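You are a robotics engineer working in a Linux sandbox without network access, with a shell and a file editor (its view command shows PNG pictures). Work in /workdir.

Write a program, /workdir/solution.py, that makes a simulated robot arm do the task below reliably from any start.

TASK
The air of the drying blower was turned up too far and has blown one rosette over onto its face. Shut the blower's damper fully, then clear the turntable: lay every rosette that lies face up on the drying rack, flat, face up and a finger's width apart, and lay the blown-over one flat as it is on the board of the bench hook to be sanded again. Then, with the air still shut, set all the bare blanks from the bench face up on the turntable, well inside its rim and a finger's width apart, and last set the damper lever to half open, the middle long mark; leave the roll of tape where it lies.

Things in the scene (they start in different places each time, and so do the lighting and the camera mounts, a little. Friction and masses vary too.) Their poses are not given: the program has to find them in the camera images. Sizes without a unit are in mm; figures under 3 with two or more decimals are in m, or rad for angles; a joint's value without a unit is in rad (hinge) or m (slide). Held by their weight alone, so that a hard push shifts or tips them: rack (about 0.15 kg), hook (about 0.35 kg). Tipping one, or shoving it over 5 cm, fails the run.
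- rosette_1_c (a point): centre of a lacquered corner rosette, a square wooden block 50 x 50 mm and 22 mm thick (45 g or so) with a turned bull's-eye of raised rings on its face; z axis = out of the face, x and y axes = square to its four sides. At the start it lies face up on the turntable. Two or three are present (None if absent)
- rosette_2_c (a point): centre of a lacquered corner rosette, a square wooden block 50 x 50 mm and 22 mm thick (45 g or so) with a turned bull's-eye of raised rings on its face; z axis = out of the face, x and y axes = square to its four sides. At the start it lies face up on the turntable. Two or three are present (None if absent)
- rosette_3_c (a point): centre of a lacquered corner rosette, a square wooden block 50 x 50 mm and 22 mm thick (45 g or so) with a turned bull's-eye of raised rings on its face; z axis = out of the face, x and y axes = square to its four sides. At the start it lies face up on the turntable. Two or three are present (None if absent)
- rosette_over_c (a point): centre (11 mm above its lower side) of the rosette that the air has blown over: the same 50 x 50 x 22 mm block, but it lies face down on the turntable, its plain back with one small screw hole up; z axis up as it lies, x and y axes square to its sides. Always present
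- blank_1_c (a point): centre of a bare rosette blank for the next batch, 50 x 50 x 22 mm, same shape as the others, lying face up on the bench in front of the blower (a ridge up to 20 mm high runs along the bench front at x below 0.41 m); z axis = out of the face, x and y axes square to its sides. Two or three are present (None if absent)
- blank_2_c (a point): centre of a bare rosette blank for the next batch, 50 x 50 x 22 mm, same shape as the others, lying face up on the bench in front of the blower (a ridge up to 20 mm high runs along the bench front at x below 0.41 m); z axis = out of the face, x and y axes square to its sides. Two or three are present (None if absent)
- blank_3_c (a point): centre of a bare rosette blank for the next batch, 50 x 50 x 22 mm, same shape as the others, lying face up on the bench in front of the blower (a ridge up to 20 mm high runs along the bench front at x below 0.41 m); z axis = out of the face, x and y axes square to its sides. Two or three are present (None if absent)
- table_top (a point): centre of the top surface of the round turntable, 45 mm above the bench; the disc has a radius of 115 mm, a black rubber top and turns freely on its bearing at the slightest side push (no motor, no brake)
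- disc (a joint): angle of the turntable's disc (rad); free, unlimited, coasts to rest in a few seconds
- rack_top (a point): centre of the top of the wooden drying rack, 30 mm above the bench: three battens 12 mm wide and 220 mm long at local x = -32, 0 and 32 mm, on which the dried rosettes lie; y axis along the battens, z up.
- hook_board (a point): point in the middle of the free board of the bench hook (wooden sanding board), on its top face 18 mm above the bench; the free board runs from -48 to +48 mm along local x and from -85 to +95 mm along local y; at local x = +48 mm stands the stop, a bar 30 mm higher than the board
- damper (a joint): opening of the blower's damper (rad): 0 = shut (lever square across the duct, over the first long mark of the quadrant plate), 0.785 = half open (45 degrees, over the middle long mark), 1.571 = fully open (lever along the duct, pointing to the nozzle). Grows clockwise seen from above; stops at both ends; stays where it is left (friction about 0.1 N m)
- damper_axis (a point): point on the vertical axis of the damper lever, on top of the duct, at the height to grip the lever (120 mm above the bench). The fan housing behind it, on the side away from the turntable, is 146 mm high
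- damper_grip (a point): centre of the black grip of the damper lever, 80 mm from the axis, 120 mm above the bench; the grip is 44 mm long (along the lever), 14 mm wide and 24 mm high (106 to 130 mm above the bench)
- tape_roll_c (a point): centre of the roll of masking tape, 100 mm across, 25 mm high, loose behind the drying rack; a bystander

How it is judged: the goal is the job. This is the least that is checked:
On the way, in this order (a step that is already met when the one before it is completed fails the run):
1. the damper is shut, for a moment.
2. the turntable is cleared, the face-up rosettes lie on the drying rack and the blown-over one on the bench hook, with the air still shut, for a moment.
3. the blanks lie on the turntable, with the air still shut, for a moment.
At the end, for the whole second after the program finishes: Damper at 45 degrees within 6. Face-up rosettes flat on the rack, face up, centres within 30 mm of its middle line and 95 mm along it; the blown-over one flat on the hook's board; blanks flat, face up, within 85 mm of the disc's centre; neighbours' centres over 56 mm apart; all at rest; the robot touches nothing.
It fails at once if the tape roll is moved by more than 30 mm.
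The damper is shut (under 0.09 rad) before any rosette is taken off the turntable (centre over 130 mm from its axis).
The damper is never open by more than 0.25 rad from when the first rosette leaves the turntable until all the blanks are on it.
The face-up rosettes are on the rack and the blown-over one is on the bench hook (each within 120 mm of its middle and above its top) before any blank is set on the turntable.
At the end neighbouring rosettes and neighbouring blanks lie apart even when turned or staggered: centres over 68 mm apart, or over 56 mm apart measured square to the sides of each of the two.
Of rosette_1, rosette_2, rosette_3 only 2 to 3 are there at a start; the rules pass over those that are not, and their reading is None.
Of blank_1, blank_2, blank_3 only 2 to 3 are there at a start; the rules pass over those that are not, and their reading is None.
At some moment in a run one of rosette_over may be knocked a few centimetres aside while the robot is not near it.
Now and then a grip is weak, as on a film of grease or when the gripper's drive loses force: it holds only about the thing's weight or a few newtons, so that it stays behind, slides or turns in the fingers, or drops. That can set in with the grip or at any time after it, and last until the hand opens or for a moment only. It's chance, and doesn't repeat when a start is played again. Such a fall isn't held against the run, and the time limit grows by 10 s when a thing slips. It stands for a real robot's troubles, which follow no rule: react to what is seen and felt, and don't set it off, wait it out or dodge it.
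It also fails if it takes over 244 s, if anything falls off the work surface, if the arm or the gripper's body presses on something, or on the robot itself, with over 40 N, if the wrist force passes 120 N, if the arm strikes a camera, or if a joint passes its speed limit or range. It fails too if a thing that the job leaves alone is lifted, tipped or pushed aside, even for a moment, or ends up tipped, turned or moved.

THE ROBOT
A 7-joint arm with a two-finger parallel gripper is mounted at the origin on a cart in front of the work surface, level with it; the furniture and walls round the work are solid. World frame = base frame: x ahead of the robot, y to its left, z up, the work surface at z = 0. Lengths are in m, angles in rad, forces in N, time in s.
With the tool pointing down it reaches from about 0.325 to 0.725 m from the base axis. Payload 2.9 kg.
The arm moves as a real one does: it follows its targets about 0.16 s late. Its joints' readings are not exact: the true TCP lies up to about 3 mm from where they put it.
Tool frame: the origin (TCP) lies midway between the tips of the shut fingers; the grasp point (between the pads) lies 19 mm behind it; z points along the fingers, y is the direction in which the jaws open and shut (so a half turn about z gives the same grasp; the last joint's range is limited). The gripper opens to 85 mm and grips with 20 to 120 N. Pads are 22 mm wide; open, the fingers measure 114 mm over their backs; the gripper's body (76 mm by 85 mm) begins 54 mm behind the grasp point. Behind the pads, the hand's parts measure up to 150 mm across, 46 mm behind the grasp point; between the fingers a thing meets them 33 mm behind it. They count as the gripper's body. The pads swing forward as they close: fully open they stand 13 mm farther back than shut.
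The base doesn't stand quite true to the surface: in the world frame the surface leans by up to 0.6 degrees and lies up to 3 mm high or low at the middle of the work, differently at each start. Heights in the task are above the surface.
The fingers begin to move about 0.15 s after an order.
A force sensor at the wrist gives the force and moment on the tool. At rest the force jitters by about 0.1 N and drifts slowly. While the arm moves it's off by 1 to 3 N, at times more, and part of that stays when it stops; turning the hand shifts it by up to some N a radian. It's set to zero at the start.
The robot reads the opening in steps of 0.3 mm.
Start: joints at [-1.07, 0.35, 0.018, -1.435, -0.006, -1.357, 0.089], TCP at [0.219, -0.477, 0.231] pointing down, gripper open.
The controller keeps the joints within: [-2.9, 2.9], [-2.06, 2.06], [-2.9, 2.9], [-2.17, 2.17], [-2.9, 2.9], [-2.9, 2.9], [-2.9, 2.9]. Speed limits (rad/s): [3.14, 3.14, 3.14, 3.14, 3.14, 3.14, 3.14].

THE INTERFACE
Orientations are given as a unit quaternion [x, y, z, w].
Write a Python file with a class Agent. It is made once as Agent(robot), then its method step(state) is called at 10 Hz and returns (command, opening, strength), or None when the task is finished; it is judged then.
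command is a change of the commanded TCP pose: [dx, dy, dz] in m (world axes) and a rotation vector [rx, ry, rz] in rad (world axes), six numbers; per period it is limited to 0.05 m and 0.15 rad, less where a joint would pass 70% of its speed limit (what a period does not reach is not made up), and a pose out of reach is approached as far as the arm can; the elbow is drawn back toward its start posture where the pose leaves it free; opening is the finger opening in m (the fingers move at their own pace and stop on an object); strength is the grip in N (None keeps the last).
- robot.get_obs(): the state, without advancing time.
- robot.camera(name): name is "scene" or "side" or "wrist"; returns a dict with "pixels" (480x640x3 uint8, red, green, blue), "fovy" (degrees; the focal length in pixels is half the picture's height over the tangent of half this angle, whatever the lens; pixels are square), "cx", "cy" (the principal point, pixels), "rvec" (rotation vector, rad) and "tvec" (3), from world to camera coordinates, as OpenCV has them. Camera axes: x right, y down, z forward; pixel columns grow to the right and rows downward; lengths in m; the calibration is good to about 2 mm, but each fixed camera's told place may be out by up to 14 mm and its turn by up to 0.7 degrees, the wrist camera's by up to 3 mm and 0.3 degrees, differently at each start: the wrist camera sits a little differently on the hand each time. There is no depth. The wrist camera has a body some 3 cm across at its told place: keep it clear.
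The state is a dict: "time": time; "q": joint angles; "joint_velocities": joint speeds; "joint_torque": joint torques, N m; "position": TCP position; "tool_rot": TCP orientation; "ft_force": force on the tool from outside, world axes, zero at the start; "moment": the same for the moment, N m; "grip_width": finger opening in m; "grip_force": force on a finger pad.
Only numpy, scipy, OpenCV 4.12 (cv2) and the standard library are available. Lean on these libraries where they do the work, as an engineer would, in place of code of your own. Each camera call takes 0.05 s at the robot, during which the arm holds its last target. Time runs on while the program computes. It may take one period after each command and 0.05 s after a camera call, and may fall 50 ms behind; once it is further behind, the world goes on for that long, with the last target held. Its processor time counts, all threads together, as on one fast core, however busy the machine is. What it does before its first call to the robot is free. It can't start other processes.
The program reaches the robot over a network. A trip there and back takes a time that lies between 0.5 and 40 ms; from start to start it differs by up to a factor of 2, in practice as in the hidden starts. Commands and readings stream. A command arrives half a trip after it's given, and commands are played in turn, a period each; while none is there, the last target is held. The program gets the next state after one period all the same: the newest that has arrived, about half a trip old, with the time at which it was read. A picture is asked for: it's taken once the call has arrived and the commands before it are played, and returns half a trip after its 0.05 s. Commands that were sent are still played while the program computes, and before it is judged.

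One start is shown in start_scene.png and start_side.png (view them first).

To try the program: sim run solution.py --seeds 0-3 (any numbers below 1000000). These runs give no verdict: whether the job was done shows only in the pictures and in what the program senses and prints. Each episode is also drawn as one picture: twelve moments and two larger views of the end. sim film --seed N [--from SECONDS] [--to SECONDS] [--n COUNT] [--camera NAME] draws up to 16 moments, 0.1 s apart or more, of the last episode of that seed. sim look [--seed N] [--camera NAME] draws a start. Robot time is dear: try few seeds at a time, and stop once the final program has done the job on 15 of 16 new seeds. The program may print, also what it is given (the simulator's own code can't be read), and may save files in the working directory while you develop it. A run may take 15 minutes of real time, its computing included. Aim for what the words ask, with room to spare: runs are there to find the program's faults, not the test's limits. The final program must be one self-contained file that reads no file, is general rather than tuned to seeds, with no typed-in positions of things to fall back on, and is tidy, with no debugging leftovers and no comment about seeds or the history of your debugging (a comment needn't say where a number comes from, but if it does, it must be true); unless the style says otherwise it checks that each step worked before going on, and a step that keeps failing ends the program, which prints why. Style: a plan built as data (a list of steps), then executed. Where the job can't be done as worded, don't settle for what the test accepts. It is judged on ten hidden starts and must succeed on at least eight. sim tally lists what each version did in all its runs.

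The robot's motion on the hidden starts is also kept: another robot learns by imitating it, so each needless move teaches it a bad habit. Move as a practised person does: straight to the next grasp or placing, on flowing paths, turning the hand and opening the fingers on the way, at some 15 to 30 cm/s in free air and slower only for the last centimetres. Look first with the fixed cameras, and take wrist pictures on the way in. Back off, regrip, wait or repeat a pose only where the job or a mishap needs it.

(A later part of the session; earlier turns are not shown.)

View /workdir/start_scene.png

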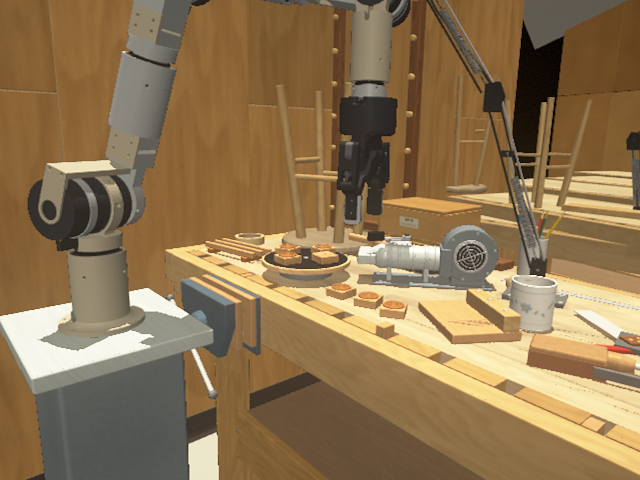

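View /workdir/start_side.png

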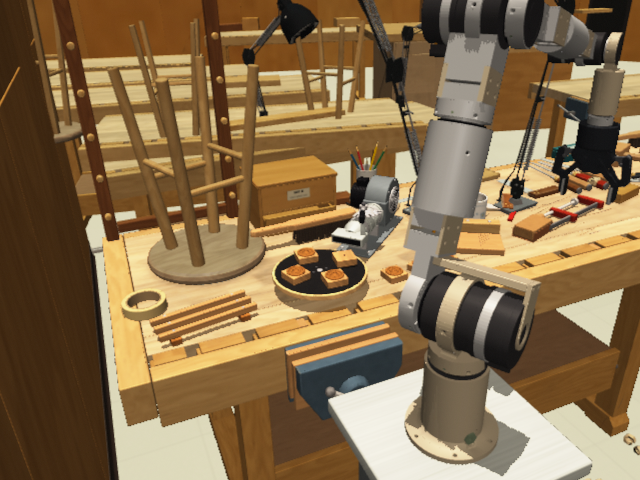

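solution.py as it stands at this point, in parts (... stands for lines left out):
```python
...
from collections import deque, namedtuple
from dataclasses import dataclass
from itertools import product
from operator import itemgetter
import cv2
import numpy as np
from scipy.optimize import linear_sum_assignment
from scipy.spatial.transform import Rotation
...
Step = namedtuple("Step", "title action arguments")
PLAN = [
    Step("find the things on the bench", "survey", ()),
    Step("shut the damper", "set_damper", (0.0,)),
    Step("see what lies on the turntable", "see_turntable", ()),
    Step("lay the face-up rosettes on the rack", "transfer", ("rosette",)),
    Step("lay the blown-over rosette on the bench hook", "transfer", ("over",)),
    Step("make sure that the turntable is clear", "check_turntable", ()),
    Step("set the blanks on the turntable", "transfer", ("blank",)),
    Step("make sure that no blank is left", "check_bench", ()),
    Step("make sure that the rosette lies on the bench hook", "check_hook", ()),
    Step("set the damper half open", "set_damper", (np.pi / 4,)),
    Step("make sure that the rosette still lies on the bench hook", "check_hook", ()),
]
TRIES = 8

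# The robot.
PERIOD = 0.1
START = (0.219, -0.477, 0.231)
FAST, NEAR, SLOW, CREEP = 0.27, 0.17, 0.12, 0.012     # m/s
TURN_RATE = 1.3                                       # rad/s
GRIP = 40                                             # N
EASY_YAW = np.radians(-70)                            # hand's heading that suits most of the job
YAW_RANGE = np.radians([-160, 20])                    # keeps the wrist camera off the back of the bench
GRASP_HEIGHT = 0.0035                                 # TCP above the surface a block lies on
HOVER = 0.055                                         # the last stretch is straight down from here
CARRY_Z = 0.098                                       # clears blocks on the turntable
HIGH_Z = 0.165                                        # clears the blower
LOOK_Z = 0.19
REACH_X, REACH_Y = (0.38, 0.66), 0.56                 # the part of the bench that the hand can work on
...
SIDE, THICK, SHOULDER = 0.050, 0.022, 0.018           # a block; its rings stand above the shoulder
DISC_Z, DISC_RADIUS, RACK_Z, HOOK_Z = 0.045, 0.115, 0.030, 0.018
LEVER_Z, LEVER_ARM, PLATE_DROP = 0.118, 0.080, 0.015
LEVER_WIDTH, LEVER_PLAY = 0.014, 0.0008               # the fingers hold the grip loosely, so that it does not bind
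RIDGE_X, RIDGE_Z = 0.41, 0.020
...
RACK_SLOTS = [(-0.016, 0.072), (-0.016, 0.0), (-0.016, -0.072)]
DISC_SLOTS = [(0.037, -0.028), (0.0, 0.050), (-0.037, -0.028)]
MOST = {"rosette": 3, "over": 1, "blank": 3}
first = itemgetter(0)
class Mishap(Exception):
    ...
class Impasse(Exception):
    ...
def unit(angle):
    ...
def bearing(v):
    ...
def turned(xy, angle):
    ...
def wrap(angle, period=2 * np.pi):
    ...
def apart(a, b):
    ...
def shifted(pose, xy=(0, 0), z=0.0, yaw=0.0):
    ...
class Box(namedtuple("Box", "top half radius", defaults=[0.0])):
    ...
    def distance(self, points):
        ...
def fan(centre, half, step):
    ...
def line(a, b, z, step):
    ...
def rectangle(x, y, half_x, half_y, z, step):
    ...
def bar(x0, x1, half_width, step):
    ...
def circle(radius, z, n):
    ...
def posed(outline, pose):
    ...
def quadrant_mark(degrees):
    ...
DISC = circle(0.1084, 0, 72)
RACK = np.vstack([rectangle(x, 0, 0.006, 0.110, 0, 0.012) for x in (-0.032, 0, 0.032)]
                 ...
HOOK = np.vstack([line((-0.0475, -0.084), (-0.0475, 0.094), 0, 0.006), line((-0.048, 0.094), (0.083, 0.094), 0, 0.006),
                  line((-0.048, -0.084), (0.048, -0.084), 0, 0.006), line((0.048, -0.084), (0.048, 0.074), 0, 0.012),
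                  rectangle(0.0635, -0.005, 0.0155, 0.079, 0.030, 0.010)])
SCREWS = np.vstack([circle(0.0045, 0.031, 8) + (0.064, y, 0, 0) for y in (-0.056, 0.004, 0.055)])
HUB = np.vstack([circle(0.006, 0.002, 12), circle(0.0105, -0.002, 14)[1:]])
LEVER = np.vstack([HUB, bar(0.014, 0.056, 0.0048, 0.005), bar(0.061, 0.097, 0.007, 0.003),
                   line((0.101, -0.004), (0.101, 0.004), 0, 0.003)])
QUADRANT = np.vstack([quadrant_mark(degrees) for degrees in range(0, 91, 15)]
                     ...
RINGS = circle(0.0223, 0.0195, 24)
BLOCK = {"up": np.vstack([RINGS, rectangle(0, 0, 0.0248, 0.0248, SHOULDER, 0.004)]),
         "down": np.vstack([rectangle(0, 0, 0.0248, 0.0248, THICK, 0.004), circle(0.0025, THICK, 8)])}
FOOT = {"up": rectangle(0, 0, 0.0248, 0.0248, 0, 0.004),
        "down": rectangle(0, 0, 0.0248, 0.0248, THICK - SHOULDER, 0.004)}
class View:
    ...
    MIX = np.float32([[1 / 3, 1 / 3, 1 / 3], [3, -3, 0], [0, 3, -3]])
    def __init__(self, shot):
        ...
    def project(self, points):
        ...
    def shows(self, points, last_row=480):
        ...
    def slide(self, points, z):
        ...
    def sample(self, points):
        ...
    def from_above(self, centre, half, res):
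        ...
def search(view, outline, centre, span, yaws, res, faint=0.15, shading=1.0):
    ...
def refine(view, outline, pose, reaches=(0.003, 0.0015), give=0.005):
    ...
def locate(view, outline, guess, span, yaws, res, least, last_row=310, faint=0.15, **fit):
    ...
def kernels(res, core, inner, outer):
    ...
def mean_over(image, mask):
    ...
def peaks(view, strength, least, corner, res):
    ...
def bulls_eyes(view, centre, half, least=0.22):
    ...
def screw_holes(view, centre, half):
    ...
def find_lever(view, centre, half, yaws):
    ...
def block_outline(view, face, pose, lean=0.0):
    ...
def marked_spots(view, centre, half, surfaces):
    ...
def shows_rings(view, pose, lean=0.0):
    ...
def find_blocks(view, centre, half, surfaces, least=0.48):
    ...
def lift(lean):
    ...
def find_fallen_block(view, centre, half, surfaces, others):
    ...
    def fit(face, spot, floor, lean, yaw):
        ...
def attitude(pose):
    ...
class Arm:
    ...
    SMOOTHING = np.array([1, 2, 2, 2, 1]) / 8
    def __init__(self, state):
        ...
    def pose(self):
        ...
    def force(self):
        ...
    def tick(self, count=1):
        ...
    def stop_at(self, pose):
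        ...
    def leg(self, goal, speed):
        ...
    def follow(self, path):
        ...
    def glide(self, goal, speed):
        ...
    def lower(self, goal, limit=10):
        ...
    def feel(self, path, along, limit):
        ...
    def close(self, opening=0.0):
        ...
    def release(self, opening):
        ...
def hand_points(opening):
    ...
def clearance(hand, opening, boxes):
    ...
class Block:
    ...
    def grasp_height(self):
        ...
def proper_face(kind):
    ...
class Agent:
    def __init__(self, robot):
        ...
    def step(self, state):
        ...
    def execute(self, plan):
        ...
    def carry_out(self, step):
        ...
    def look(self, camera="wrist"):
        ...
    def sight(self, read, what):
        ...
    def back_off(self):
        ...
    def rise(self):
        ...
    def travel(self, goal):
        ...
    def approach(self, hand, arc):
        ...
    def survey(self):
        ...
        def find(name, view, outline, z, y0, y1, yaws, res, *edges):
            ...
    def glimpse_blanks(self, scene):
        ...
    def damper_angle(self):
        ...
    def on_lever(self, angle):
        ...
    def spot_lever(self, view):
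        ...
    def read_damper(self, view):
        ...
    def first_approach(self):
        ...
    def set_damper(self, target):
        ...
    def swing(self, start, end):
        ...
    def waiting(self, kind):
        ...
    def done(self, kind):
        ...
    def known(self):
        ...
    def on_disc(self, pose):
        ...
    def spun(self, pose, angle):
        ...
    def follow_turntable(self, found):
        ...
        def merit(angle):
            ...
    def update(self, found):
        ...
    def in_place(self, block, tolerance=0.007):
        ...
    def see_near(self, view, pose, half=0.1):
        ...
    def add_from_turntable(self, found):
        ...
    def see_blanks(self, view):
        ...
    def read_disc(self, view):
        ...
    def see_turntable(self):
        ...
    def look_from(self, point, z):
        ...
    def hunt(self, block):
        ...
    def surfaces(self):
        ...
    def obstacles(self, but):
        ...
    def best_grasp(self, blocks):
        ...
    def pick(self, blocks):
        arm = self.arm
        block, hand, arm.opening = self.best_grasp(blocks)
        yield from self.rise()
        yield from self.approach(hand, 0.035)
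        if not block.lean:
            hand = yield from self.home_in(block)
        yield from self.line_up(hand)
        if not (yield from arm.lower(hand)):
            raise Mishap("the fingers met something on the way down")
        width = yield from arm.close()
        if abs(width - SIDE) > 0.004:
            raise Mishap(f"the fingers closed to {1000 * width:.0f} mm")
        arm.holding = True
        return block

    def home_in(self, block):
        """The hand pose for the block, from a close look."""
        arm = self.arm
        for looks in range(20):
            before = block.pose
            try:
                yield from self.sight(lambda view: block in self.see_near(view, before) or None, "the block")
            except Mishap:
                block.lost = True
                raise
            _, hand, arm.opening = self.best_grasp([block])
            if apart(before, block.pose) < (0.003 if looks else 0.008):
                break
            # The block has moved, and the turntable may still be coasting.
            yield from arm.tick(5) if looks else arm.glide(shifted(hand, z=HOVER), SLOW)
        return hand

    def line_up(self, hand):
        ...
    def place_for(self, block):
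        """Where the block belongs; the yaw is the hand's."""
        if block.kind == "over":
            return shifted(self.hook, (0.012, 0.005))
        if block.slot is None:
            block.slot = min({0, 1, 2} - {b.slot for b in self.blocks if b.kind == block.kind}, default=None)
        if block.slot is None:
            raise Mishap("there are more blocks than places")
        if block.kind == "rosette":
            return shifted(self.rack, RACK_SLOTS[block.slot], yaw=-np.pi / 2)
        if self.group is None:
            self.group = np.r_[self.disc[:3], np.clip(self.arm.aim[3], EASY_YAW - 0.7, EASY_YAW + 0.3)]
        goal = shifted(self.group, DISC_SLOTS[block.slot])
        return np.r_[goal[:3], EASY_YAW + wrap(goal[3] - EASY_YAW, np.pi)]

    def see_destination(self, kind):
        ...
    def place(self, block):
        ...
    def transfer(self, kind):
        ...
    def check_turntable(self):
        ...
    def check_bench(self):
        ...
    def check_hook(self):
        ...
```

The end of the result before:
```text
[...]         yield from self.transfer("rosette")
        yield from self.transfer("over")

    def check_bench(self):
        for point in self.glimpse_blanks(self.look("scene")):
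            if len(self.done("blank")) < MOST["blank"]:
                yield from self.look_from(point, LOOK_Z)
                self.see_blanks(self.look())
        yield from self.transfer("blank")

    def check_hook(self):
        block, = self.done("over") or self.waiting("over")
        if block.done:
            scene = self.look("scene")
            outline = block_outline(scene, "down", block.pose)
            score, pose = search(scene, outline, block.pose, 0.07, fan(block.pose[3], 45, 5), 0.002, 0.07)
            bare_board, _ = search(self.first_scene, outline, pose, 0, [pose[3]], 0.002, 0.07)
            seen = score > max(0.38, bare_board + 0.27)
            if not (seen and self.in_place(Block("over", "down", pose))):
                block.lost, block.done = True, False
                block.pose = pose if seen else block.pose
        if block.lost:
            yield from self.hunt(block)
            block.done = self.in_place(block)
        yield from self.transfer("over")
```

```bash
cd /workdir && cat > p.py <<'E'
exec(open('ed.py').read())
between("        if not block.lean:\n            hand = yield","    def home_in",'''        try:
            if not block.lean:
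                hand = yield from self.home_in(block)
            yield from self.line_up(hand)
            if not (yield from arm.lower(hand)):
                raise Mishap("the fingers met something on the way down")
            width = yield from arm.close()
            if abs(width - SIDE) > 0.004:
                raise Mishap(f"the fingers closed to {1000 * width:.0f} mm")
        except Mishap:
            block.lost = True
            raise
        arm.holding = True
        return block

''')
rep('''            try:
                yield from self.sight(lambda view: block in self.see_near(view, before) or None, "the block")
            except Mishap:
                block.lost = True
                raise
''','''            yield from self.sight(lambda view: block in self.see_near(view, before) or None, "the block")
''')
rep("START = (0.219, -0.477, 0.231)\n","START = (0.219, -0.477, 0.231)                        # the TCP's commanded position at the start\n")
done()
E
python3 p.py; sim film --seed 103 --from 29 --to 52 --n 16 --camera scene; sim film --seed 101 --from 37 --to 60 --n 16 --camera scene
```

```text
picture: /workdir/pics/part_0_103.png
picture: /workdir/pics/part_1_101.png
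```

View /workdir/pics/part_0_103.png

View /workdir/pics/part_1_101.png

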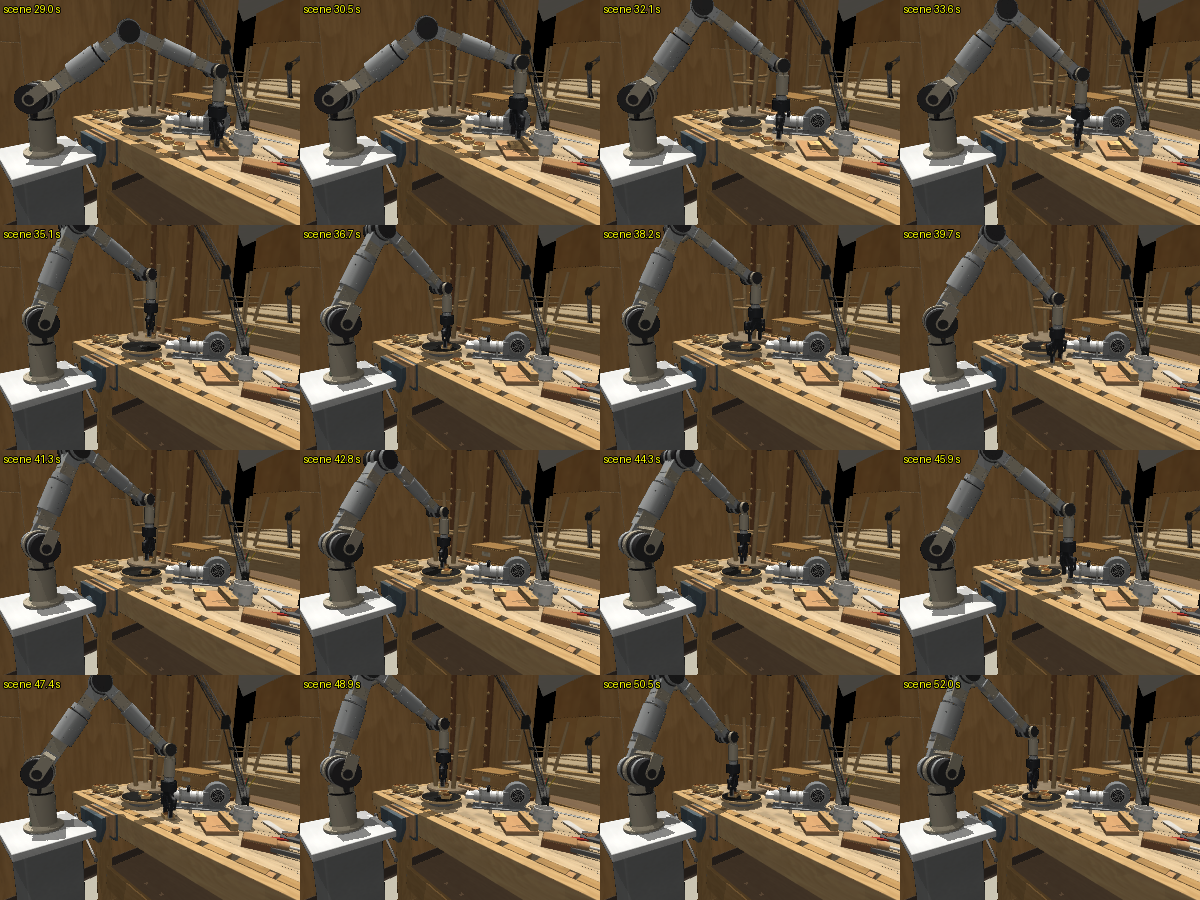

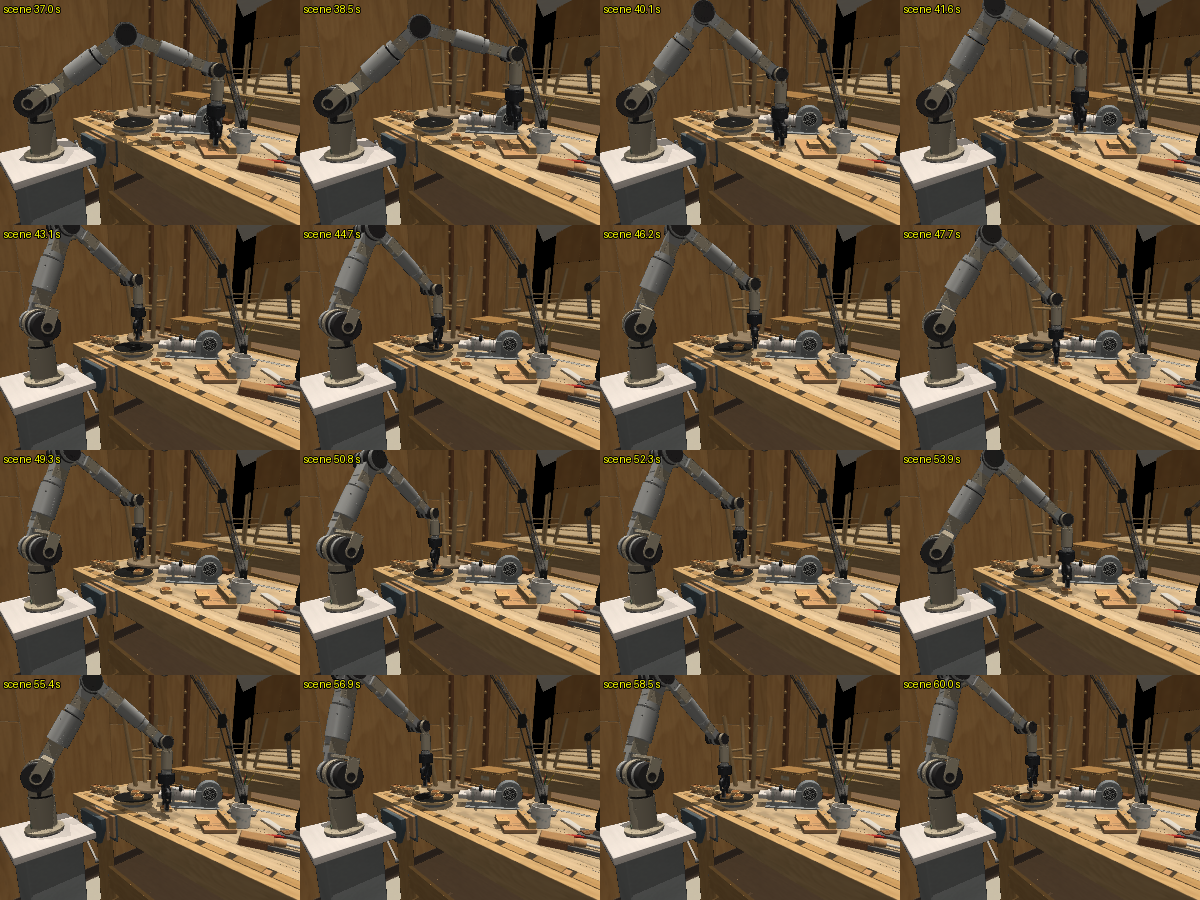

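```bash
cd /workdir && sed -i 's/shifted(self.hook, (0.012, 0.005))/shifted(self.hook, (0.015, 0.005))/' solution.py && md5sum solution.py && sim run solution.py --seeds 200-207
```

```text
63a2f2089d0a9496ae96f2c5e0888245  solution.py
seed 200: ran (52.72 s, 0.12 s of it while the program computed)
  peaks (forces smoothed over 0.04 s; joint_speed as a share of its limit): {'wrist_N': 13.78, 'joint_speed': 0.48}
  printed:
    Done.
seed 201: ran (66.32 s, 0.53 s of it while the program computed)
  peaks (forces smoothed over 0.04 s; joint_speed as a share of its limit): {'wrist_N': 11.08, 'joint_speed': 0.48}
  printed:
    12.8 s, lay the face-up rosettes on the rack: the block slipped out of the fingers
    Done.
seed 202: ran (63.93 s, 0.51 s of it while the program computed)
  peaks (forces smoothed over 0.04 s; joint_speed as a share of its limit): {'wrist_N': 12.22, 'joint_speed': 0.51}
  printed:
    12.7 s, lay the face-up rosettes on the rack: the block slipped out of the fingers
    Done.
seed 203: ran (62.89 s, 0.15 s of it while the program computed)
  peaks (forces smoothed over 0.04 s; joint_speed as a share of its limit): {'wrist_N': 13.74, 'joint_speed': 0.51}
  printed:
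    Done.
seed 204: ran (67.24 s, 0.64 s of it while the program computed)
  peaks (forces smoothed over 0.04 s; joint_speed as a share of its limit): {'wrist_N': 14.02, 'joint_speed': 0.5}
  printed:
    Done.
seed 205: ran (73.73 s, 0.5 s of it while the program computed)
  peaks (forces smoothed over 0.04 s; joint_speed as a share of its limit): {'wrist_N': 12.63, 'joint_speed': 0.45}
  printed:
    Done.
seed 206: ran (65.93 s, 0.59 s of it while the program computed)
  peaks (forces smoothed over 0.04 s; joint_speed as a share of its limit): {'wrist_N': 15.14, 'joint_speed': 0.49}
  printed:
    49.5 s, set the blanks on the turntable: the block slipped out of the fingers
    Done.
seed 207: ran (52.07 s, 0.2 s of it while the program computed)
  peaks (forces smoothed over 0.04 s; joint_speed as a share of its limit): {'wrist_N': 11.87, 'joint_speed': 0.48}
  printed:
    Done.
seed 200 drawn, picture: /workdir/pics/film_67_200.png
seed 201 drawn, picture: /workdir/pics/film_67_201.png
seed 202 drawn, picture: /workdir/pics/film_67_202.png
seed 203 drawn, picture: /workdir/pics/film_67_203.png
seed 204 drawn, picture: /workdir/pics/film_67_204.png
seed 205 drawn, picture: /workdir/pics/film_67_205.png
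seed 206 drawn, picture: /workdir/pics/film_67_206.png
seed 207 drawn, picture: /workdir/pics/film_67_207.png
8 run
```

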